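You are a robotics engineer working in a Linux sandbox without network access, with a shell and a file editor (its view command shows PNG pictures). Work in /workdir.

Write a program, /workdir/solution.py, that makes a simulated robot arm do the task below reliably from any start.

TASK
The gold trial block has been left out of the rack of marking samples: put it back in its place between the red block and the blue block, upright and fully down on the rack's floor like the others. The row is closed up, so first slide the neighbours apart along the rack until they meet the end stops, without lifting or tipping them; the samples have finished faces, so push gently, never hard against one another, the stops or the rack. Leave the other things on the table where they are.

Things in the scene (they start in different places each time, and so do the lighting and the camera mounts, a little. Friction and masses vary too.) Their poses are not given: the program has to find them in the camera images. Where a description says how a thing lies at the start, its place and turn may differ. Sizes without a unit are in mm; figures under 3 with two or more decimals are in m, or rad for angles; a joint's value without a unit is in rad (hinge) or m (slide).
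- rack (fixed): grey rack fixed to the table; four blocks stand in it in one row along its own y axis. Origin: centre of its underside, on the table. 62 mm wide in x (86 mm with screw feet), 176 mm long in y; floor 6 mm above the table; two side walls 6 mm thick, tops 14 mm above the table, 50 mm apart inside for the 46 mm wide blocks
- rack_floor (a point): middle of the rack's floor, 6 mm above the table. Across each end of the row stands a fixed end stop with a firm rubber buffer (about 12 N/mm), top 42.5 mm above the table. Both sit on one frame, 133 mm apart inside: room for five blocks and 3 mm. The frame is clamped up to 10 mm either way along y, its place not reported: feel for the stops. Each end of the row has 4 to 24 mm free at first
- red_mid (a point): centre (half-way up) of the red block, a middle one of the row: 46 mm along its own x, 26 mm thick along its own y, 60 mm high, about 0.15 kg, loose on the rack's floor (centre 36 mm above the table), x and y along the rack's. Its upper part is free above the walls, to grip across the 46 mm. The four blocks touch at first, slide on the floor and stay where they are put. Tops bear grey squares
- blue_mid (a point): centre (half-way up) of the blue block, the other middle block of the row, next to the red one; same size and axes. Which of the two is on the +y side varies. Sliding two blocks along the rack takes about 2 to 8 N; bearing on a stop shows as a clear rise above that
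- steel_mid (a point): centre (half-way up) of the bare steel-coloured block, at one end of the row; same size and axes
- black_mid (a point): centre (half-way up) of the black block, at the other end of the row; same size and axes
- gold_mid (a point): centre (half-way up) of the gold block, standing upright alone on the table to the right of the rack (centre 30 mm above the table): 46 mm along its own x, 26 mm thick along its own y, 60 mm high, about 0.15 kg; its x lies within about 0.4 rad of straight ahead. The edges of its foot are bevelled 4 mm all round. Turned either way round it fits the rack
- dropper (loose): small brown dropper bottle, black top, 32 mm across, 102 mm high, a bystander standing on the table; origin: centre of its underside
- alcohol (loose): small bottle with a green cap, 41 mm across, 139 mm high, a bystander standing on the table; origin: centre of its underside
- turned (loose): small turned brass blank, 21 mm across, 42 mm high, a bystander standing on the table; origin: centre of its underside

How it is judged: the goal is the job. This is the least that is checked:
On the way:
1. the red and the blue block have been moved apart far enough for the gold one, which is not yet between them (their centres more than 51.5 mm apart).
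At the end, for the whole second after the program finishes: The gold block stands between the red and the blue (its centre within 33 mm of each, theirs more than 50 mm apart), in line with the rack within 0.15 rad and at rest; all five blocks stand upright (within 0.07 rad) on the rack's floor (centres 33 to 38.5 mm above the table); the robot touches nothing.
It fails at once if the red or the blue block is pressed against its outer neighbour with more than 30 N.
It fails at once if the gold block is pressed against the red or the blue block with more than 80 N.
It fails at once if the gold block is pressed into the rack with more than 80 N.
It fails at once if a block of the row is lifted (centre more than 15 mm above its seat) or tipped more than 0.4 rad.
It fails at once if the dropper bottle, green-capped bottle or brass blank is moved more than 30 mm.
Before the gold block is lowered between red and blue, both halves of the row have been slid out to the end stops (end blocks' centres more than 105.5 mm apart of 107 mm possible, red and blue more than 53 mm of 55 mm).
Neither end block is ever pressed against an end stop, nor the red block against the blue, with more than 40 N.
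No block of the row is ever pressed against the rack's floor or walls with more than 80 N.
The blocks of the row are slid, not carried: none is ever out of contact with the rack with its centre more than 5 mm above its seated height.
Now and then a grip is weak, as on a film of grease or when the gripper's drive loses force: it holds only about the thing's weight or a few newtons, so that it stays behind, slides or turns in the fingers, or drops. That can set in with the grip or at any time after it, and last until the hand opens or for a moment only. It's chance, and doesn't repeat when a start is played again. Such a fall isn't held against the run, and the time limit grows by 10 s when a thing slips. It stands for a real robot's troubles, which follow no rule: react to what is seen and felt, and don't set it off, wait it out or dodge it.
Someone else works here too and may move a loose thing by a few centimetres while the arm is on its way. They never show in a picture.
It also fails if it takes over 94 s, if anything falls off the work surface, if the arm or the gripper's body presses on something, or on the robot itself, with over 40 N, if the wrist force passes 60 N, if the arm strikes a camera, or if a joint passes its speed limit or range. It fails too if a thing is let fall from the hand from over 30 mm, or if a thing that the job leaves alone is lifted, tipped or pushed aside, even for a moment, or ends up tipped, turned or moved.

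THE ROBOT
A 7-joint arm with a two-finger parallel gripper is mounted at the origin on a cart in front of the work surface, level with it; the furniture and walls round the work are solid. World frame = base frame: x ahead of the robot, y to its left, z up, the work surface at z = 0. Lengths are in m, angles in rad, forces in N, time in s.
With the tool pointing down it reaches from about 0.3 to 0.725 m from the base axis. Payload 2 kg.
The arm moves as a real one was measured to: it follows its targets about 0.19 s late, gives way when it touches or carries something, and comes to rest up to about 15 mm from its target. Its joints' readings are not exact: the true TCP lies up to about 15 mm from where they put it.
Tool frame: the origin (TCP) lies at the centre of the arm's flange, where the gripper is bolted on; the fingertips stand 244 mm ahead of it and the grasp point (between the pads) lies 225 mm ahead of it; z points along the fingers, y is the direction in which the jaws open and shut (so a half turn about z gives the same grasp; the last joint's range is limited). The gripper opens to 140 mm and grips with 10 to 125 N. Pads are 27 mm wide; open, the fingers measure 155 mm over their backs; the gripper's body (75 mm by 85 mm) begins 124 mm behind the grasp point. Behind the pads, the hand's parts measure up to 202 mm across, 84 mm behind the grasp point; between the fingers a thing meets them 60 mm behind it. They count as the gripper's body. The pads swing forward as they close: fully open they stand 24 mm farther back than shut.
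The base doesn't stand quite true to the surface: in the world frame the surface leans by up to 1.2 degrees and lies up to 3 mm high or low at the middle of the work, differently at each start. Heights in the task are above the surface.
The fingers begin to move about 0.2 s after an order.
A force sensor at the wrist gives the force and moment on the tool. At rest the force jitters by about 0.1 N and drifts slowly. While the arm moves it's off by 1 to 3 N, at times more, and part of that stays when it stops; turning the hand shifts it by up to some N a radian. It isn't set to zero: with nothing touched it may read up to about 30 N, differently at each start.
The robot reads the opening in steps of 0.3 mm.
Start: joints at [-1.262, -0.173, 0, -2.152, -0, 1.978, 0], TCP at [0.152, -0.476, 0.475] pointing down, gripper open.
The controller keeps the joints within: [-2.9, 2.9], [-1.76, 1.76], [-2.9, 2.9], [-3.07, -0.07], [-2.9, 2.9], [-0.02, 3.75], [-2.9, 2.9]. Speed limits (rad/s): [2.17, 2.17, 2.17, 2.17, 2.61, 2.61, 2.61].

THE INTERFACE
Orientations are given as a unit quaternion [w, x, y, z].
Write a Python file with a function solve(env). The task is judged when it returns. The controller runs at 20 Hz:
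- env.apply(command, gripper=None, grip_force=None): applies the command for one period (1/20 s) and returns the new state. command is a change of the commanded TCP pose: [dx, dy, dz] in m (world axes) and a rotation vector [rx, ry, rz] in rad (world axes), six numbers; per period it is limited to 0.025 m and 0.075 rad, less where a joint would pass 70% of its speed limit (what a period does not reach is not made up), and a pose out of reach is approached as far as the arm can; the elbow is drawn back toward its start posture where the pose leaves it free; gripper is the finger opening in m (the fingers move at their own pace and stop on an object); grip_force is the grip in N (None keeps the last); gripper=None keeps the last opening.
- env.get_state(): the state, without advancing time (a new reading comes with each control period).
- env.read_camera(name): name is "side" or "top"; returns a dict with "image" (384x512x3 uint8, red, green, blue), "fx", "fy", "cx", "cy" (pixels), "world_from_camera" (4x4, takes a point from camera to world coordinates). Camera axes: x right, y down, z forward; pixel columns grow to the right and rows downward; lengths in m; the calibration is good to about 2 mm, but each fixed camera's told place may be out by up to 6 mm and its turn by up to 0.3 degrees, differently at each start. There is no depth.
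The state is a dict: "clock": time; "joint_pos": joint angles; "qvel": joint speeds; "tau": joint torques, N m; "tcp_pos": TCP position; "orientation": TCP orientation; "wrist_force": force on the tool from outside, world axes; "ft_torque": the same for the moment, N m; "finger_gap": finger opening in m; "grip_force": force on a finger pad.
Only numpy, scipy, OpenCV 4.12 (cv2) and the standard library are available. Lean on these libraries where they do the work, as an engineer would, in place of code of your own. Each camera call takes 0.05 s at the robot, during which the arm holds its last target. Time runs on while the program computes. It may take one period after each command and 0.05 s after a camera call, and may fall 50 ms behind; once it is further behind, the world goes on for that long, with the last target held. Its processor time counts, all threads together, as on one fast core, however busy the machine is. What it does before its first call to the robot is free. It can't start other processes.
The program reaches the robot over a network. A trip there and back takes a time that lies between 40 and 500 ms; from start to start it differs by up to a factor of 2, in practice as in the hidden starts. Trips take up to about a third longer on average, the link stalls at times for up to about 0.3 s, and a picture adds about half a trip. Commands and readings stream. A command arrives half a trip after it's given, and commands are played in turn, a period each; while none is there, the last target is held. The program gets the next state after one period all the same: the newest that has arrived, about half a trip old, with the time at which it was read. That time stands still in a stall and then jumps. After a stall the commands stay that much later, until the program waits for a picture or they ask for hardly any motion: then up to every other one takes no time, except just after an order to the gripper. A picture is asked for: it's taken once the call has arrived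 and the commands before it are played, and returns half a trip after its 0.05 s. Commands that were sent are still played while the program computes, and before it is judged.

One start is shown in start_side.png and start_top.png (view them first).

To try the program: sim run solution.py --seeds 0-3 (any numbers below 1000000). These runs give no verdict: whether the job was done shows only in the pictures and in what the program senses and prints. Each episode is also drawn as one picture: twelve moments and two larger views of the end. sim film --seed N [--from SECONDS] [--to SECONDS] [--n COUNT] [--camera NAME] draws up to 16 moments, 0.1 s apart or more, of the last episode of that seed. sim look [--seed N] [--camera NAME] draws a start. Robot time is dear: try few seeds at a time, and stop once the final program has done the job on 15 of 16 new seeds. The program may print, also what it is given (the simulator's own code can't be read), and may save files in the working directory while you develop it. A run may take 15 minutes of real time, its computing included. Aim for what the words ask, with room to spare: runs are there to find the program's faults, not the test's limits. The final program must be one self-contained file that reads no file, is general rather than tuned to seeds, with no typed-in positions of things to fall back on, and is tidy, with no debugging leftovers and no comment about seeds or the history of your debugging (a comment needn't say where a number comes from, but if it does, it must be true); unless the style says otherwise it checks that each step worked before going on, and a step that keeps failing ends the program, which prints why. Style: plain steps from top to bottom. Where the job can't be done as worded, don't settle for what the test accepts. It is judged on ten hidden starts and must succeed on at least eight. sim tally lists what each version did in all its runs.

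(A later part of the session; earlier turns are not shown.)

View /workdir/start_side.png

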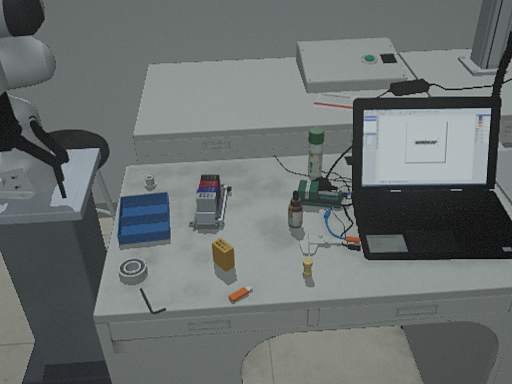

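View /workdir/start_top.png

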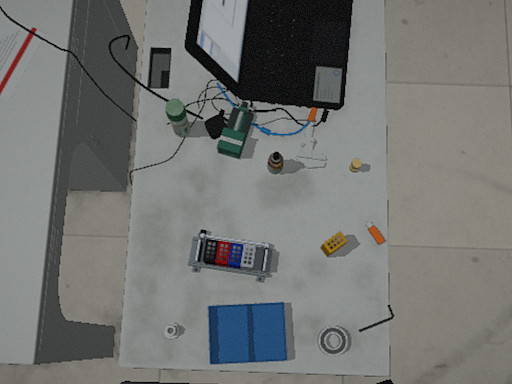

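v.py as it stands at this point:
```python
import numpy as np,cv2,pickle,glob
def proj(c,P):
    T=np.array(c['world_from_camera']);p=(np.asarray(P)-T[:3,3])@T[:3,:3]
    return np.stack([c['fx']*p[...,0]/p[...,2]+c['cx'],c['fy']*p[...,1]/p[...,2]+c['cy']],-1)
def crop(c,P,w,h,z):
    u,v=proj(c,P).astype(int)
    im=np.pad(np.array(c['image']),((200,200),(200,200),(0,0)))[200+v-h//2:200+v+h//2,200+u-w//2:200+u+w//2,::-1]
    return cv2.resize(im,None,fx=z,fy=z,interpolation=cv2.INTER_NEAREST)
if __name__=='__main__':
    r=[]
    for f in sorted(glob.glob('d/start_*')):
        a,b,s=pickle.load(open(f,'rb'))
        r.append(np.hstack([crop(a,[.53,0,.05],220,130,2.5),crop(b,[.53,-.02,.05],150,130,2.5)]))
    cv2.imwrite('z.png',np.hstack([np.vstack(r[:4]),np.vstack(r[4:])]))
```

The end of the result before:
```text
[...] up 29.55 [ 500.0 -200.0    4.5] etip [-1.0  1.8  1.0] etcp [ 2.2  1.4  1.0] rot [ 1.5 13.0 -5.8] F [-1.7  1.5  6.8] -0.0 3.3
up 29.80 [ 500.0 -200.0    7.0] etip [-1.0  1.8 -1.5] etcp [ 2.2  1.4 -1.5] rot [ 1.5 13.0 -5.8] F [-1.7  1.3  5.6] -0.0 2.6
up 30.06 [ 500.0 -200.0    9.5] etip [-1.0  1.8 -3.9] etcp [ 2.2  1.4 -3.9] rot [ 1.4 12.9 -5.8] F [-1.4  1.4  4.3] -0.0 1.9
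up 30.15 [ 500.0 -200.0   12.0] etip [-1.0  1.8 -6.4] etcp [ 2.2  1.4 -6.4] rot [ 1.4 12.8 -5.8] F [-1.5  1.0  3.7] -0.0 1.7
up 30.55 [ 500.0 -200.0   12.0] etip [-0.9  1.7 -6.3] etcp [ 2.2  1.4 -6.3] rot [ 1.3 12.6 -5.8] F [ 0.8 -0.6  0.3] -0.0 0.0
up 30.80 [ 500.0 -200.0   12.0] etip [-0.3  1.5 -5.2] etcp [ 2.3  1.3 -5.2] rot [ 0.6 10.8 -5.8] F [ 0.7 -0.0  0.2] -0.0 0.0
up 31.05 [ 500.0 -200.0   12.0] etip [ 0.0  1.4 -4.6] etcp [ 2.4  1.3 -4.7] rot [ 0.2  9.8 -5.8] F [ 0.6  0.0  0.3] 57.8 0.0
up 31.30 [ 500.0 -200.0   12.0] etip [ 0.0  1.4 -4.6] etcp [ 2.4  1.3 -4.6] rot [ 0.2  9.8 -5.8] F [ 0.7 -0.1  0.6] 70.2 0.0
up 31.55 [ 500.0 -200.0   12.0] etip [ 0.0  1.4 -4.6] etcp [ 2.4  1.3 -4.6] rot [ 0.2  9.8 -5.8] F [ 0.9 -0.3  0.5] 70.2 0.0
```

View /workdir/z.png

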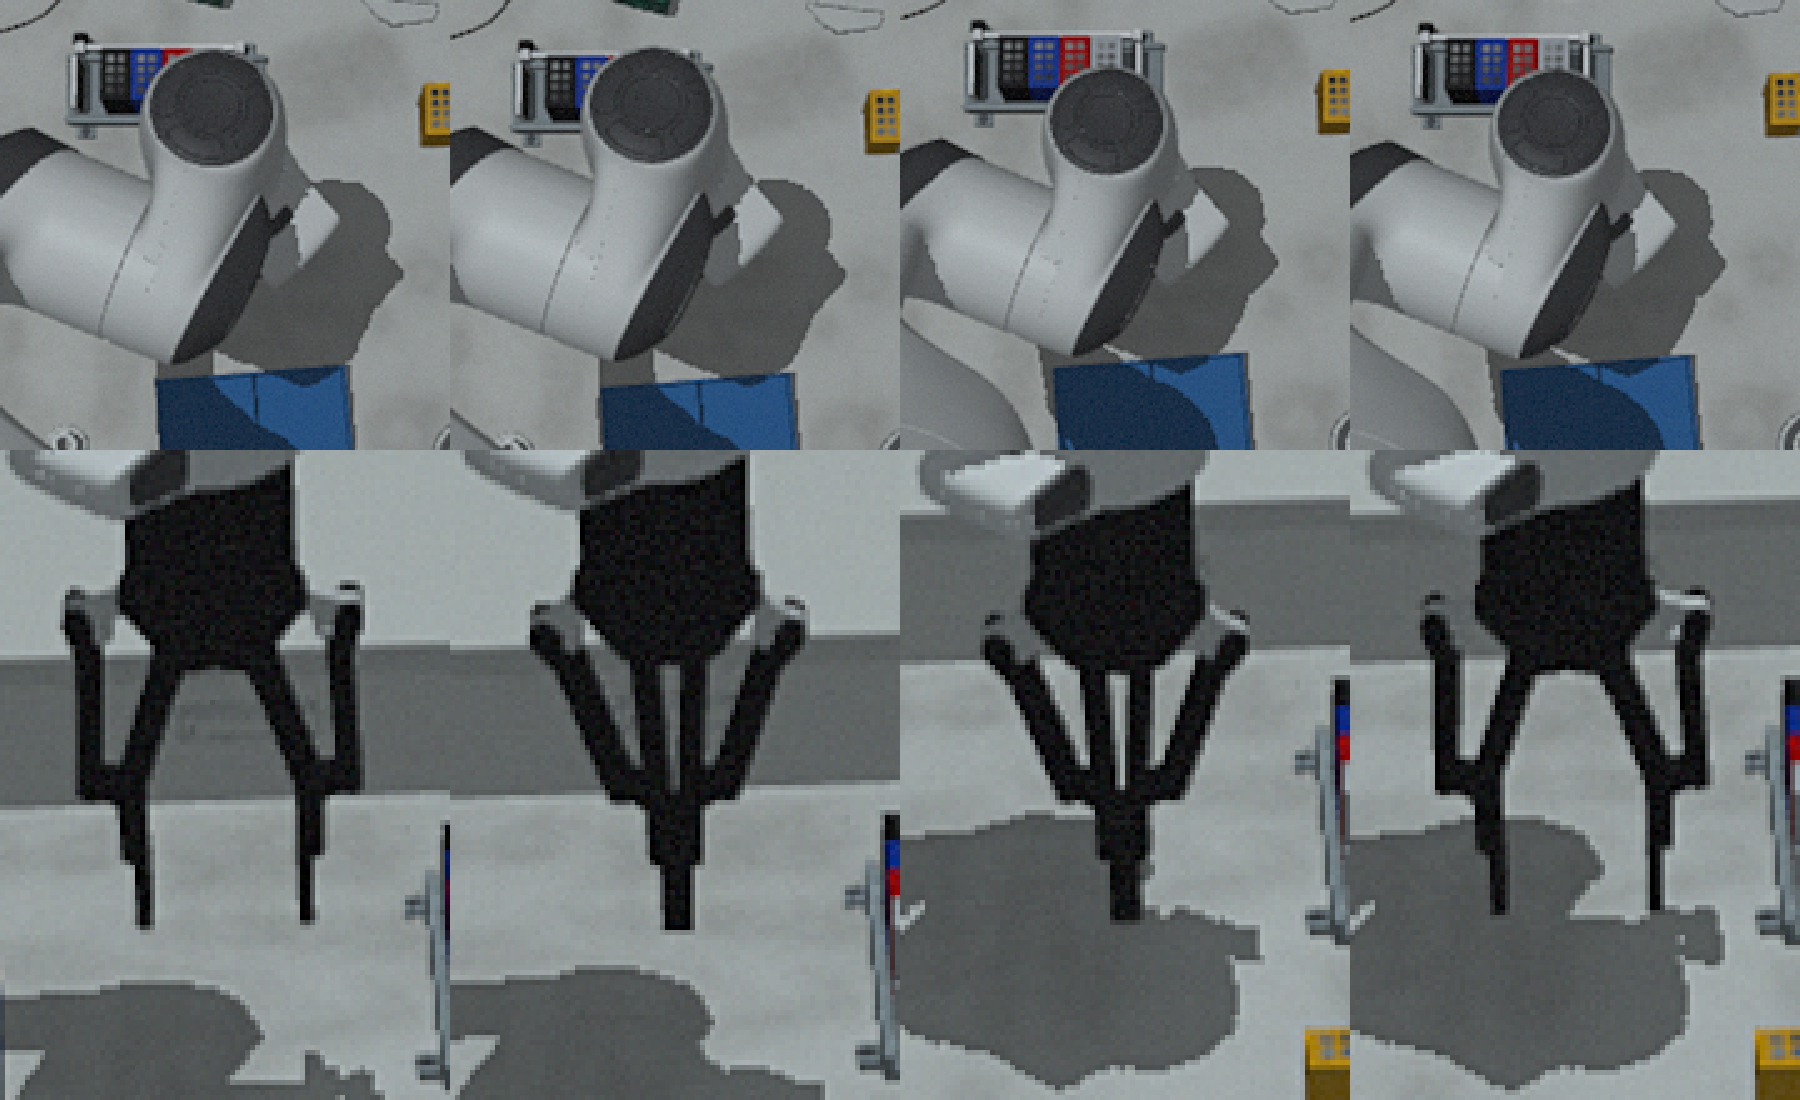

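```bash
cd /workdir; cat > kin.py <<'E'
import numpy as np
A=[0,0,0,.0825,-.0825,0,.088];D=[.333,0,.316,0,.384,0,.107];AL=np.array([0,-1,1,1,-1,1,1])*np.pi/2
def fk(q):
    T=np.eye(4);o=[];z=[]
    for a,d,al,t in zip(A,D,AL,q):
        ca,sa,c,s=np.cos(al),np.sin(al),np.cos(t),np.sin(t)
        T=T@np.array([[c,-s,0,a],[s*ca,c*ca,-sa,-d*sa],[s*sa,c*sa,ca,d*ca],[0,0,0,1]]);o.append(T[:3,3]);z.append(T[:3,2])
    o=np.array(o);z=np.array(z)
    return T,np.vstack([np.cross(z,T[:3,3]-o).T,z.T])
E
cat > a2.py <<'E'
from v import *
from kin import *
from scipy.spatial.transform import Rotation as Rot
np.set_printoptions(precision=2,suppress=True,linewidth=220,floatmode='fixed',sign=' ')
L,pics=pickle.load(open('d/p1.pkl','rb'))
q0=np.array([-1.262,-.173,0,-2.152,0,1.978,0]);qc=q0.copy();QC=[]
print(fk(L[0][3]['joint_pos'])[0][:3,3]*1e3,np.array(L[0][3]['tcp_pos'])*1e3)
for i,(t,p,q,s) in enumerate(L):
    for k in range(4):
        T,J=fk(qc);e=np.r_[p-T[:3,3],(Rot.from_quat(q)*Rot.from_matrix(T[:3,:3]).inv()).as_rotvec()];Jp=np.linalg.pinv(J)
        qc=qc+Jp@e+(np.eye(7)-Jp@J)@(q0-qc)*.05
    QC.append(qc)
    if i%9==0: print(t,'%.2f'%s['clock'],(qc-s['joint_pos'])*1e3,np.array(s['qvel'])*100,np.array(s['tau']),np.array(s['ft_torque']))
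E
python3 a2.py
```

```text
[ 152.09 -476.35  475.83] [ 152.09 -476.35  475.87]
go 0.27 [ 0.59 -0.68  0.60 -0.78  0.11  0.08  1.58] [-0.02 -0.03 -0.09 -0.07  0.29 -0.21  0.05] [ -0.13 -24.92  -0.31  23.70   0.67   2.48  -0.08] [ 0.46 -0.02  0.13]
go 0.72 [ 36.85 -49.16  48.32 -60.94  15.24  13.60 118.80] [ 6.30 -0.31 11.69 -3.24  0.13 -0.14 22.31] [  1.74 -26.10   1.13  22.55   1.28   2.38   0.41] [ 0.38  0.07  0.14]
go 1.17 [ 47.39 -56.62  98.90 -69.68  46.29  35.95 195.27] [ 23.30 -13.25  27.88 -15.63   8.25  -0.05  62.55] [  0.89 -24.56  -0.34  22.78   1.61   3.12   0.37] [ 0.39 -0.06  0.13]
go 1.62 [  19.02   18.46  134.47    5.73   38.88   37.68  214.75] [30.25  0.09 30.90 -2.41  6.51  6.73 77.54] [  0.45 -21.53  -1.84  22.92   1.61   3.15   0.36] [ 0.46 -0.15  0.12]
go 2.07 [-17.01  99.35 122.58  90.26  -9.14  13.28 178.42] [ 29.36  23.12  18.11  18.54   0.04   5.01  67.10] [ -0.15 -20.90  -2.77  24.53   0.78   3.24   0.35] [ 0.57 -0.13  0.14]
go 2.52 [-57.21  47.49  81.82  45.21 -27.25   6.44  62.83] [19.52 20.61 -0.20 18.24 -6.87  0.06 30.70] [ -0.44 -24.93  -2.35  24.11  -0.21   3.16   0.28] [ 0.53 -0.19  0.13]
go 2.97 [-103.24   10.82  105.31   13.43  -14.96    6.45   20.14] [ 11.42   0.41 -13.34   0.39  -0.30  -0.01  -0.09] [  0.51 -26.42  -1.57  24.30  -0.16   2.99   0.30] [ 0.46 -0.13  0.13]
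go 3.42 [-136.72   50.69  143.55  -54.21  -35.80  108.78   35.22] [ 11.01  10.97 -10.10  -6.43  -3.06  19.67   2.47] [  0.14 -25.29  -1.63  21.04  -0.22   3.13   0.35] [ 0.48 -0.14  0.13]
go 3.88 [-124.63   52.77  129.66  -37.55  -57.39   92.14   51.67] [ 10.25  22.63  -9.71 -17.25  -6.30  37.04   4.15] [  0.30 -29.95  -0.65  21.87  -0.25   3.22   0.36] [ 0.48 -0.14  0.13]
go 4.32 [-138.83   -0.53  142.69  -10.45  -43.82   21.85   42.62] [ 7.98 -0.43 -7.80  0.22  0.05 -0.06  0.19] [  0.29 -31.78  -0.24  21.36  -0.21   3.22   0.33] [ 0.47 -0.14  0.13]
go 4.77 [-167.79   -0.68  171.19  -10.46  -43.26   20.26   42.21] [ 6.62  0.03 -6.65 -0.07  0.20  0.18  0.02] [  0.21 -32.08  -0.41  21.36   0.01   3.25   0.33] [ 0.47 -0.17  0.13]
go 5.22 [-194.61   -0.70  198.14  -10.46  -43.18   19.86   42.16] [ 5.54  0.07 -5.73  0.00 -0.09  0.18 -0.01] [  0.24 -32.32  -0.54  21.41   0.16   3.20   0.28] [ 0.48 -0.16  0.14]
y+ 5.96 [-219.57   -5.21  227.41  -16.38  -41.76   21.19   48.29] [ 5.65 -0.02 -3.69  0.10  0.22  0.15  1.15] [  0.32 -32.56  -0.51  21.14   0.31   3.19   0.35] [ 0.48 -0.16  0.13]
y+ 6.40 [-241.54   -9.62  249.17  -22.17  -40.47   22.67   48.81] [ 4.92 -0.00 -3.29  0.17  0.20 -0.21  1.47] [  0.23 -32.82  -0.54  20.85   0.47   3.14   0.32] [ 0.50 -0.18  0.13]
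y+ 6.85 [-261.72  -13.94  269.39  -27.53  -39.16   24.11   48.72] [ 4.55  0.05 -2.76 -0.37 -0.03  0.09  1.57] [  0.25 -33.11  -0.60  20.62   0.57   3.17   0.36] [ 0.50 -0.16  0.13]
y+ 7.31 [-280.15  -18.17  287.67  -30.77  -37.81   25.16   48.30] [ 4.10  0.00 -2.37 -0.51  0.06  0.31  1.69] [  0.29 -33.51  -0.69  20.63   0.64   3.20   0.37] [ 0.50 -0.19  0.13]
y+ 7.75 [-296.10  -21.53  303.77  -33.11  -36.44   25.00   48.03] [ 3.63 -0.67 -1.99 -0.89  0.10  0.32  1.66] [  0.23 -33.70  -0.71  20.57   0.71   3.18   0.36] [ 0.51 -0.19  0.13]
y+ 8.21 [-312.45  -19.64  316.61  -30.84  -35.75   24.57   44.47] [ 3.11 -0.86 -1.73 -1.06 -0.00  0.12  1.18] [  0.13 -33.52  -0.86  20.56   0.76   3.20   0.33] [ 0.52 -0.19  0.13]
y- 8.89 [-327.47  -18.11  330.36  -29.12  -36.01   24.12   42.92] [ 0.59  0.12 -0.33  0.14 -0.01  0.11  0.05] [  0.21 -33.55  -0.79  20.55   0.80   3.18   0.36] [ 0.51 -0.19  0.12]
y- 9.35 [-332.59  -13.94  332.20  -23.79  -37.54   22.29   36.00] [ 0.76  0.15 -2.21  0.21 -0.09  0.27  0.08] [  0.26 -33.42  -0.83  20.86   0.78   3.22   0.12] [ 0.52 -0.19  0.13]
y- 9.80 [-336.48   -9.72  334.78  -18.32  -38.93   20.27   29.02] [ 0.45 -0.12 -1.85  0.08  0.01 -0.05 -0.15] [  0.23 -33.38  -0.90  21.07   0.75   3.21  -0.07] [ 0.51 -0.19  0.13]
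y- 10.24 [-339.05   -5.44  336.57  -12.72  -40.28   18.13   22.04] [ 0.23 -0.03 -1.68  0.31  0.11  0.29  0.07] [  0.26 -33.21  -0.85  21.41   0.71   3.21  -0.17] [ 0.53 -0.20  0.13]
y- 10.69 [-340.42   -1.08  337.33   -6.99  -41.58   15.95   15.51] [-0.09 -0.09 -1.57  0.00  0.08  0.10 -1.06] [  0.19 -33.12  -0.90  21.73   0.71   3.25  -0.35] [ 0.52 -0.20  0.13]
y- 11.15 [-341.53    3.36  338.33   -1.13  -42.84   13.67   15.58] [-0.07 -0.09 -1.42  0.05 -0.16  0.20 -1.79] [  0.10 -32.98  -0.92  22.02   0.75   3.20  -0.32] [ 0.52 -0.18  0.13]
y- 11.59 [-341.10    5.31  341.34    0.86  -43.24   12.59   19.62] [ 0.17 -0.06 -1.27  0.28  0.07 -0.01 -1.05] [  0.02 -32.79  -0.85  22.18   0.77   3.17  -0.36] [ 0.54 -0.18  0.13]
x+ 12.29 [-339.64    7.94  341.71    3.79  -44.37   11.70   22.20] [-0.06 -0.03  0.10 -0.10  0.14 -0.00  0.09] [  0.03 -32.76  -0.96  22.15   0.76   3.20  -0.33] [ 0.54 -0.19  0.13]
x+ 12.75 [-331.60   19.63  336.59   14.65  -49.00    7.69   28.44] [ 0.53 -0.18 -0.24  1.43  0.06  0.07 -0.10] [  0.28 -31.95  -0.76  22.24   0.83   3.03  -0.33] [ 0.54 -0.18  0.14]
x+ 13.20 [-324.03   27.53  329.73   21.30  -53.07    3.57   34.22] [ 0.76  2.40 -0.17  2.56 -0.18  0.12  0.04] [  0.23 -31.79  -0.75  22.36   0.82   2.93  -0.22] [ 0.54 -0.15  0.13]
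x+ 13.65 [-316.05   27.39  322.66   22.56  -56.83   -0.65   39.71] [ 0.45  2.43  0.18  3.14  0.17 -0.04 -0.02] [  0.25 -32.26  -0.76  22.33   0.83   2.77  -0.15] [ 0.53 -0.14  0.13]
x+ 14.09 [-308.06   27.95  315.59   24.30  -60.34   -4.98   44.96] [ 0.61  2.59 -0.09  3.06 -0.02  0.06  0.00] [  0.22 -32.62  -0.73  22.37   0.85   2.63  -0.08] [ 0.54 -0.13  0.14]
x+ 14.54 [-300.18   28.25  308.59   25.79  -63.60   -9.42   49.96] [ 0.71  2.64 -0.03  3.39 -0.13 -0.15  0.12] [  0.23 -33.02  -0.74  22.39   0.90   2.49  -0.04] [ 0.54 -0.13  0.13]
x+ 14.99 [-296.61   21.48  303.76   18.09  -64.02  -10.89   51.16] [ 0.29  1.30  0.21  1.30 -0.04 -0.09  0.06] [  0.17 -33.43  -0.81  22.38   0.93   2.40   0.03] [ 0.54 -0.13  0.15]
x- 15.69 [-297.93   16.27  303.65   11.66  -62.43   -9.37   49.14] [ 0.08  0.05  0.02  0.07 -0.09  0.12 -0.13] [  0.17 -33.46  -0.88  22.32   0.92   2.37   0.03] [ 0.53 -0.13  0.15]
x- 16.13 [-306.83    4.74  310.78   -3.89  -58.88   -4.92   43.93] [ 0.06 -0.00 -0.62 -0.06  0.17 -0.14 -0.29] [  0.11 -33.76  -0.88  21.47   0.93   2.29  -0.00] [ 0.53 -0.12  0.15]
x- 16.59 [-317.11   -6.75  319.80  -19.02  -55.40   -0.59   38.70] [-0.12  0.10 -0.59 -0.13 -0.01 -0.02  0.22] [  0.06 -34.15  -0.87  20.83   0.90   2.31  -0.09] [ 0.56 -0.12  0.14]
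x- 17.03 [-327.63  -18.26  328.66  -29.53  -51.71    3.63   33.26] [-0.08 -0.17 -0.72 -1.45  0.23 -0.02 -0.02] [ -0.07 -35.05  -0.91  20.80   0.89   2.42  -0.16] [ 0.54 -0.13  0.15]
x- 17.48 [-338.23  -27.66  337.99  -37.24  -47.76    7.74   27.57] [-0.11 -1.90 -0.40 -2.73  0.12  0.07 -0.03] [ -0.20 -35.44  -0.90  20.71   0.85   2.61  -0.24] [ 0.52 -0.15  0.14]
x- 17.93 [-348.89  -27.89  347.28  -38.39  -43.56   11.74   21.62] [-0.09 -2.63 -0.64 -3.12  0.11  0.04 -0.13] [ -0.29 -34.90  -0.95  20.66   0.86   2.72  -0.30] [ 0.55 -0.16  0.13]
x- 18.38 [-354.15  -19.72  353.79  -28.50  -43.04   12.60   20.60] [-0.06 -1.33 -0.06 -1.59 -0.11  0.23 -0.05] [ -0.37 -34.52  -0.96  20.71   0.89   2.81  -0.33] [ 0.53 -0.17  0.12]
close 19.12 [-354.83  -18.09  354.52  -26.87  -43.15   12.59   20.67] [ 0.02 -0.02  0.16  0.10 -0.05  0.15  0.01] [ -0.44 -34.47  -0.94  20.63   0.86   2.84  -0.33] [ 0.53 -0.17  0.12]
close 19.56 [-354.92  -18.07  354.62  -26.82  -43.17   12.59   20.68] [-0.04 -0.03  0.38  0.11  0.23  0.06  0.18] [ -0.46 -34.48  -0.94  20.66   0.82   2.80  -0.33] [ 0.53 -0.18  0.12]
close 20.02 [-354.93  -18.07  354.63  -26.83  -43.17   12.58   20.68] [ 0.10 -0.09  0.06 -0.02 -0.12 -0.03 -0.00] [ -0.48 -34.45  -0.89  20.65   0.84   2.82  -0.34] [ 0.53 -0.18  0.13]
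down 20.72 [-348.28    0.55  347.65  -33.81  -52.53   38.42   27.23] [ 0.06  0.02  0.12 -2.29 -0.22 -0.01 -0.09] [ -0.47 -33.53  -0.88  20.29   0.81   3.07  -0.31] [ 0.53 -0.21  0.14]
down 21.16 [-309.54   42.27  306.66  -18.52  -76.64   60.84   43.94] [-0.06 11.51 -0.10 -6.95  0.05 18.49 -0.03] [ -0.46 -31.90  -0.83  20.01   0.85   3.22  -0.34] [ 0.55 -0.16  0.14]
down 21.61 [-282.47    8.20  278.79  -10.35  -76.97   23.80   44.11] [-0.23  3.93 -0.25 -0.10  0.05  3.13  0.03] [ -0.56 -34.09  -0.84  19.96   0.82   3.23  -0.34] [ 0.53 -0.19  0.13]
down 22.07 [-277.43    9.03  273.60  -10.98  -76.97   25.44   44.08] [-0.14 -0.18  0.04 -0.11  0.25  0.34  0.08] [ -0.53 -33.57  -0.78  19.73   0.82   3.20  -0.34] [ 0.54 -0.19  0.13]
down 22.51 [-270.39   15.80  266.10  -12.75  -79.45   33.10   45.79] [-0.13  0.77 -0.14  0.07 -0.01  0.78 -0.07] [ -0.51 -33.20  -0.81  19.36   0.80   3.20  -0.35] [ 0.55 -0.19  0.13]
down 22.97 [-262.45   16.81  257.70  -12.94  -81.49   34.14   47.20] [ 0.05  1.95 -0.07 -0.32 -0.32  2.39 -0.12] [ -0.53 -33.39  -0.79  19.27   0.79   3.21  -0.31] [ 0.53 -0.18  0.13]
down 23.41 [-254.26   16.82  249.03  -12.83  -83.32   34.25   48.44] [ 0.12  2.05 -0.01 -0.40  0.05  2.15  0.08] [ -0.57 -33.49  -0.79  19.12   0.77   3.18  -0.32] [ 0.53 -0.18  0.13]
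down 23.86 [-245.89   16.87  240.19  -12.56  -84.90   34.21   49.52] [-0.05  1.85 -0.01 -0.27  0.18  2.37  0.10] [ -0.54 -33.68  -0.75  19.06   0.76   3.20  -0.34] [ 0.53 -0.18  0.13]
down 24.32 [-237.38   16.69  231.20  -12.30  -86.24   33.98   50.43] [-0.01  2.21  0.16 -0.14  0.08  2.08  0.04] [ -0.54 -33.83  -0.79  18.89   0.74   3.21  -0.30] [ 0.51 -0.19  0.13]
down 24.76 [-228.70   17.75  222.04  -12.25  -87.33   35.19   51.18] [-0.01  1.93  0.09 -0.36 -0.28  2.44 -0.02] [ -0.57 -33.91  -0.77  18.73   0.77   3.20  -0.32] [ 0.54 -0.16  0.14]
down 25.21 [-219.87   17.62  212.76  -11.94  -88.14   35.07   51.72] [ 0.29  1.96 -0.07 -0.24 -0.09  1.98 -0.06] [ -0.57 -34.09  -0.76  18.62   0.74   3.18  -0.33] [ 0.54 -0.18  0.13]
down 25.67 [-210.88   17.38  203.33  -11.68  -88.65   34.91   52.06] [ 0.01  2.16  0.11 -0.05 -0.04  2.23 -0.18] [ -0.59 -34.19  -0.76  18.43   0.76   3.23  -0.29] [ 0.52 -0.18  0.14]
down 26.11 [-201.75   25.63  193.77  -12.07  -88.83   43.69   52.17] [ 0.20  0.04  0.06  0.05 -0.02 -0.10  0.10] [ -0.58 -32.83  -0.72  17.73   0.74   3.30  -0.30] [ 0.83  0.29  0.13]
down 26.57 [-192.46   35.05  184.08  -12.04  -88.67   53.17   52.05] [-0.01 -0.03 -0.14 -0.00  0.09  0.17  0.01] [ -0.57 -31.58  -0.76  17.09   0.76   3.39  -0.30] [ 1.01  0.54  0.13]
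down 26.92 [-185.00   40.19  176.46  -11.91  -87.26   58.36   51.06] [ 0.09 -0.04  0.19 -0.05  0.24 -0.01  0.14] [ -0.60 -30.57  -0.73  16.57   0.75   3.46  -0.35] [ 1.17  0.80  0.13]
down 27.46 [-183.64   40.12  175.15  -11.76  -86.57   58.10   50.58] [ 0.07  0.29 -0.24  0.11  0.10  0.23 -0.01] [ -0.54 -29.96  -0.72  16.23   0.73   3.52  -0.33] [ 1.27  0.99  0.12]
up 28.15 [-187.78   32.56  179.64  -11.58  -85.36   50.30   49.73] [ 0.16 -0.06  0.13  0.17 -0.15 -0.33  0.11] [ -0.64 -30.58  -0.72  16.62   0.77   3.45  -0.34] [ 1.27  0.99  0.12]
up 28.42 [-196.44   23.15  188.70  -11.20  -85.29   40.14   49.69] [-0.09  0.06  0.03 -0.07 -0.03  0.14 -0.02] [ -0.64 -31.27  -0.76  16.96   0.71   3.37  -0.32] [ 1.26  0.96  0.12]
up 29.05 [-205.59   13.95  198.26  -10.65  -85.20   29.94   49.64] [ 0.00 -0.23 -0.07 -0.00 -0.12 -0.12 -0.04] [ -0.59 -32.38  -0.71  17.52   0.74   3.31  -0.30] [ 1.18  0.82  0.12]
up 29.50 [-214.67    4.86  207.76   -9.95  -84.83   19.68   49.40] [-0.08 -0.01  0.02 -0.06 -0.06  0.19  0.06] [ -0.60 -33.63  -0.72  18.17   0.72   3.19  -0.31] [ 1.11  0.70  0.12]
up 29.95 [-223.61   -4.13  217.14   -9.09  -84.15    9.40   48.95] [-0.07  0.08  0.11  0.13  0.17 -0.16  0.03] [ -0.59 -34.84  -0.73  18.83   0.73   3.10  -0.31] [ 1.04  0.62  0.13]
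up 30.41 [-231.72  -10.93  225.60   -8.30  -83.94    1.35   48.82] [ 0.18 -0.09 -0.27  0.06  0.01  0.70  0.04] [ -0.55 -36.09  -0.72  19.57   0.74   2.98  -0.36] [ 0.75  0.30  0.12]
up 30.85 [-233.66   -8.24  227.52   -8.29  -84.73    1.31   49.38] [ 0.06 -0.83 -0.04 -0.06 -0.13  0.00  0.13] [ -0.63 -36.24  -0.70  19.67   0.75   2.78  -0.30] [ 0.54 -0.17  0.13]
up 31.30 [-233.91   -7.63  227.77   -8.28  -84.83    1.30   49.44] [ 0.07 -0.07 -0.12 -0.16 -0.02 -0.06  0.06] [ -0.64 -36.24  -0.73  19.73   0.78   2.80  -0.30] [ 0.53 -0.17  0.13]
```

```bash
cd /workdir; cat > part_vision.py <<'E'
"""Put the gold block back between the red and the blue block of the rack.

Places are given in the top camera's idea of the world ("scene"), with the table at z = 0.
The side camera is lined up with the scene on the blocks, and the arm's readings are tied
to it by looking at the fingers and touching the top of the row.
A block's pose is [x, y, height of its top, yaw].
"""
import cv2
import numpy as np
from scipy.optimize import least_squares
from scipy.spatial.transform import Rotation

WIDE, THICK, HIGH = 0.046, 0.026, 0.060     # a block
ROW_TOP = 0.066                             # top of a seated block
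WALL_TOP = 0.014
TIP = 0.244                                 # flange to the tips of the shut fingers
PAD_WIDE, PAD_THICK = 0.027, 0.007
SQ = [0.0095, 0.005, 0.003]
DT = 0.05


class Failed(Exception):
    """A step cannot be completed."""


def turn(yaw):
    return Rotation.from_euler("z", yaw).as_matrix()


# ---------------------------------------------------------------- seeing

HUES = {"red": (172, 6), "blue": (109, 130), "gold": (17, 32)}
CORNERS = np.array([[-1, -1], [1, -1], [1, 1], [-1, 1]])
FACES = np.array([np.insert(CORNERS, axis, sign, axis=1) for axis in range(3) for sign in (-1, 1)])
SQUARES = np.array([np.insert(CORNERS * SQ[2] + [i * SQ[0], j * SQ[1]], 2, 0, axis=1)
                    for i in (-1.5, -0.5, 0.5, 1.5) for j in (-1, 1)])
FINE = 8                                    # samples per pixel edge when drawing a model
BLUR = 0.7


class View:
    """One picture with its camera; shift (pixels) corrects the camera's told pose."""

    def __init__(self, shot, shift=(0.0, 0.0)):
        self.image = np.asarray(shot["image"], np.uint8)
        pose = np.asarray(shot["world_from_camera"])
        self.axes, self.eye = pose[:3, :3], pose[:3, 3]
        self.focal = np.array([shot["fx"], shot["fy"]])
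        self.centre = np.array([shot["cx"], shot["cy"]]) + shift

    def project(self, points):
        local = (points - self.eye) @ self.axes
        return local[..., :2] / local[..., 2:] * self.focal + self.centre

    def place(self, pixel, height):
        ray = self.axes @ np.append((pixel - self.centre) / self.focal, 1)
        return self.eye + ray * (height - self.eye[2]) / ray[2]

    def blobs(self, colour, height):
        """Places of the patches of a colour within the arm's reach, largest first."""
        hue, saturation, value = cv2.split(cv2.cvtColor(self.image, cv2.COLOR_RGB2HSV))
        low, high = HUES[colour]
        mask = ((hue.astype(int) - low) % 180 <= (high - low) % 180) & (saturation > 105) & (value > 35)
        _, _, stats, centres = cv2.connectedComponentsWithStats(mask.astype(np.uint8))
        areas = stats[1:, cv2.CC_STAT_AREA]
        places = [self.place(centres[i + 1], height) for i in np.argsort(-areas) if 40 < areas[i] < 1200]
        return [p for p in places if 0.25 < np.hypot(p[0], p[1]) < 0.85]

    def chroma(self):
        rgb = self.image.astype(np.float32)
        return rgb[..., [0, 2]] - rgb[..., [1]]

    def darkness(self):
        return np.clip(75.0 - self.image.max(axis=2, keepdims=True), 0, 50).astype(np.float32)


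def block(pose, coloured=True, high=HIGH):
    """A box to be drawn: centre, axes, half sizes, and whether it shows or only hides others."""
    return pose[:3] - [0, 0, high / 2], turn(pose[3]), np.array([WIDE, THICK, high]) / 2, coloured


def row_boxes(row, apart):
    """The four blocks above the walls, the middle two with their centres `apart`."""
    along = np.append(turn(row[3])[:, 1], 0)
    return [block(row + side * (apart / 2 + outer * THICK) * along, not outer, ROW_TOP - WALL_TOP)
            for side in (-1, 1) for outer in (0, 1)]


def finger_boxes(tip, axes, gap, shown):
    half = np.array([PAD_WIDE, PAD_THICK, 0.065]) / 2
    return [(tip + axes @ [0, side * (gap + PAD_THICK) / 2, -half[2]], axes, half, shown) for side in (-1, 1)]


def draw(view, boxes, corner, size):
    """The share of each pixel of a window that each visible face covers (pixels x faces)."""
    labels = np.zeros((size[1] * FINE, size[0] * FINE), np.uint8)

    def fill(quads, label):
        for quad in ((view.project(quads) - corner + 0.5) * FINE - 0.5) * 16:
            cv2.fillConvexPoly(labels, np.round(quad).astype(np.int32), label, shift=4)

    count = 0
    for centre, axes, half, shown in sorted(boxes, key=lambda b: -np.linalg.norm((b[0] - view.eye)[:2])):
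        eye = (view.eye - centre) @ axes
        for face in FACES[FACES.mean(axis=1) @ (eye / half) > 1]:
            count += shown
            fill(centre + (face[None] * half) @ axes.T, count * shown)
        if shown and np.isclose(2 * half[0], WIDE):
            fill(centre + (SQUARES + [0, 0, half[2]]) @ axes.T, 0)
    shares = [cv2.resize(cv2.compare(labels, i + 1, cv2.CMP_EQ), tuple(size), interpolation=cv2.INTER_AREA)
              for i in range(count)]
    return cv2.GaussianBlur(np.dstack(shares) / np.float32(255), (0, 0), BLUR).reshape(-1, count)


def fit(view, signal, model, start, steps, around, margin=4):
    """Adjust the numbers of model(numbers) -> boxes until the drawn boxes match the signal
    in a window round the points `around`. Returns the numbers and the share explained."""
    pixels = view.project(around)
    corner = np.maximum(pixels.min(axis=0).astype(int) - margin, 0)
    size = np.minimum(pixels.max(axis=0).astype(int) + margin + 2, signal.shape[1::-1]) - corner
    if size.min() < 4:
        return np.asarray(start), 0.0
    seen = signal[corner[1]:corner[1] + size[1], corner[0]:corner[0] + size[0]]
    seen = cv2.GaussianBlur(seen, (0, 0), BLUR).reshape(size.prod(), -1).astype(float)

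    def misfit(u):
        faces = np.column_stack([draw(view, model(start + u * steps), corner, size), np.ones(len(seen))])
        shades = np.linalg.solve(faces.T @ faces + 0.01 * np.eye(faces.shape[1]), faces.T @ seen)
        return (faces @ shades - seen).ravel()

    def slopes(u):
        return np.column_stack([(misfit(u + d) - misfit(u - d)) / 2 for d in np.eye(len(u))])

    best = least_squares(misfit, np.zeros(len(steps)), slopes, loss="soft_l1", f_scale=10, x_scale=4,
                         ftol=3e-3, max_nfev=10)
    return start + best.x * steps, 1 - np.sum(best.fun ** 2) / (np.sum((seen - seen.mean(axis=0)) ** 2) + 1e-6)


def outline(boxes):
    return np.vstack([centre + (FACES[:2].reshape(-1, 3) * half) @ axes.T
                      for centre, axes, half, shown in boxes if shown])


def find_row(top):
    """The pose midway between the red and the blue block, and how far apart their centres are."""
    pairs = [(red, blue) for red in top.blobs("red", ROW_TOP) for blue in top.blobs("blue", ROW_TOP)
             if np.linalg.norm(red - blue) < 0.07]
    if not pairs:
        raise Failed("the red and the blue block are not to be seen")
    right, left = sorted(pairs[0], key=lambda p: p[1])
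    span = left - right
    start = np.array([*(left + right)[:2] / 2, np.arctan2(-span[0], span[1]), np.linalg.norm(span)])

    def model(n):
        return row_boxes(np.insert(n[:3], 2, ROW_TOP), n[3])

    found, match = fit(top, top.chroma(), model, start, [0.001, 0.001, 0.03, 0.001], outline(model(start)))
    print("row", found, match)
    if match < 0.8:
        raise Failed("the red and the blue block do not stand in a row")
    return np.insert(found[:3], 2, ROW_TOP), found[3]


def find_gold(view, height):
    """The pose of the gold block if it stands upright with its top at this height, else None."""
    chroma = view.chroma()
    for place in view.blobs("gold", height - HIGH / 3)[:1]:
        def model(n):
            return [block(np.insert(n, 2, height))]

        starts = [np.append(place[:2], yaw) for yaw in (-np.pi / 3, 0, np.pi / 3)]
        around = np.vstack([outline(model(start)) for start in starts])
        fits = [fit(view, chroma, model, start, [0.001, 0.001, 0.05], around) for start in starts]
        found, match = max(fits, key=lambda f: f[1])
        print("gold", found, [f[1] for f in fits])
        if match > 0.85:
            return np.array([*found[:2], height, (found[2] + np.pi / 2) % np.pi - np.pi / 2])
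    return None


def displacement(side, signal, boxes, around, margin):
    """How far the boxes appear from their supposed place, as a move along x and z."""
    def model(n):
        return [(centre + [n[0], 0, n[1]], *rest) for centre, *rest in boxes]

    found, match = fit(side, signal, model, np.zeros(2), [0.0012, 0.0015], around, margin)
    return np.insert(found, 1, 0), match
E
cat > t1.py <<'E'
from part_vision import *
import part_vision as pv,glob,pickle,time
np.set_printoptions(precision=4,suppress=True,legacy='1.25')
D=[]
for f in sorted(glob.glob('d/start_*')):
    a,b,s=pickle.load(open(f,'rb'));top,side=View(a),View(b)
    t=time.process_time();row,ap=find_row(top);t1=time.process_time();g=find_gold(top,HIGH);t2=time.process_time();g2=find_gold(side,HIGH);t3=time.process_time()
    B=row_boxes(row,ap);print(displacement(side,side.chroma(),B,outline(B),8),displacement(side,side.chroma(),[block(g)],outline([block(g)]),8),np.diff([t,t1,t2,t3,time.process_time()]));print()
    def model(n):
        pv.SQUARES=np.array([np.insert(CORNERS * n[2] + [i * n[0], j * n[1]], 2, 0, axis=1) for i in (-1.5, -0.5, 0.5, 1.5) for j in (-1, 1)]);return BB
    for BB in (B,[block(g)]): D.append(fit(top,top.chroma(),model,np.array(SQ),[.0005]*3,outline(BB))[0])
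    model(SQ)
print(np.array(D)*1e3)
E
OMP_NUM_THREADS=1 python3 t1.py
```

```text
row [ 0.5357 -0.2196  0.0464  0.0261] 0.9672643408921124
gold [ 0.446  -0.3645 -0.0797] [0.9587123529495392, 0.9637193884924459, 0.28237944748075094]
gold [ 0.4515 -0.373  -0.0091] [0.6785095268554743, 0.8996107474388612, 0.5962248844567427]
(array([ 0.0041,  0.    , -0.0061]), 0.9250058934589465) (array([ 0.005,  0.   , -0.007]), 0.9178837335404875) [0.0976 0.1077 0.1744 0.1002]

row [ 0.6184 -0.2089 -0.1106  0.0263] 0.958964285209668
gold [ 0.5757 -0.3961 -0.0436] [0.5055058385204496, 0.9562626477900663, 0.7553027383470604]
gold [ 0.5758 -0.3979 -0.0411] [0.6135777186363601, 0.9231246740037617, 0.6195117188980854]
(array([-0.0013,  0.    ,  0.003 ]), 0.9321406008804718) (array([ 0.0002,  0.    , -0.0016]), 0.9279376290334613) [0.0922 0.14   0.1745 0.0767]

row [ 0.5212 -0.0992 -0.2045  0.0265] 0.9707972393316004
gold [ 0.5316 -0.425   0.5612] [0.40003703206945496, 0.9623914007536055, 0.9623704388496588]
gold [ 0.5304 -0.4246  0.5807] [0.5385344994332786, 0.6893608188630259, 0.8448885652364064]
(array([-0.0031,  0.    ,  0.0039]), 0.9279031929600112) (array([-0.0012,  0.    ,  0.0004]), 0.8735560503259311) [0.1093 0.1458 0.1717 0.0814]

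row [ 0.5299 -0.1378 -0.1347  0.0264] 0.971194879376379
gold [ 0.467  -0.4028 -0.1667] [0.9606195015723967, 0.9610530362063988, 0.3470676238771194]
gold [ 0.4625 -0.4047 -0.116 ] [0.7306719707275044, 0.9074276957342539, 0.6170761217505919]
(array([-0.0058,  0.    ,  0.0025]), 0.9220145605611323) (array([-0.0045,  0.    , -0.0014]), 0.9209214552839522) [0.1075 0.1253 0.1806 0.0916]

row [ 0.6236 -0.1411 -0.0043  0.0264] 0.6961456575903313
Traceback (most recent call last):
  File "/workdir/t1.py", line 7, in <module>
    t=time.process_time();row,ap=find_row(top);t1=time.process_time();g=find_gold(top,HIGH);t2=time.process_time();g2=find_gold(side,HIGH);t3=time.process_time()
                                 ~~~~~~~~^^^^^
  File "/workdir/part_vision.py", line 160, in find_row
    raise Failed("the red and the blue block do not stand in a row")
part_vision.Failed: the red and the blue block do not stand in a row
```

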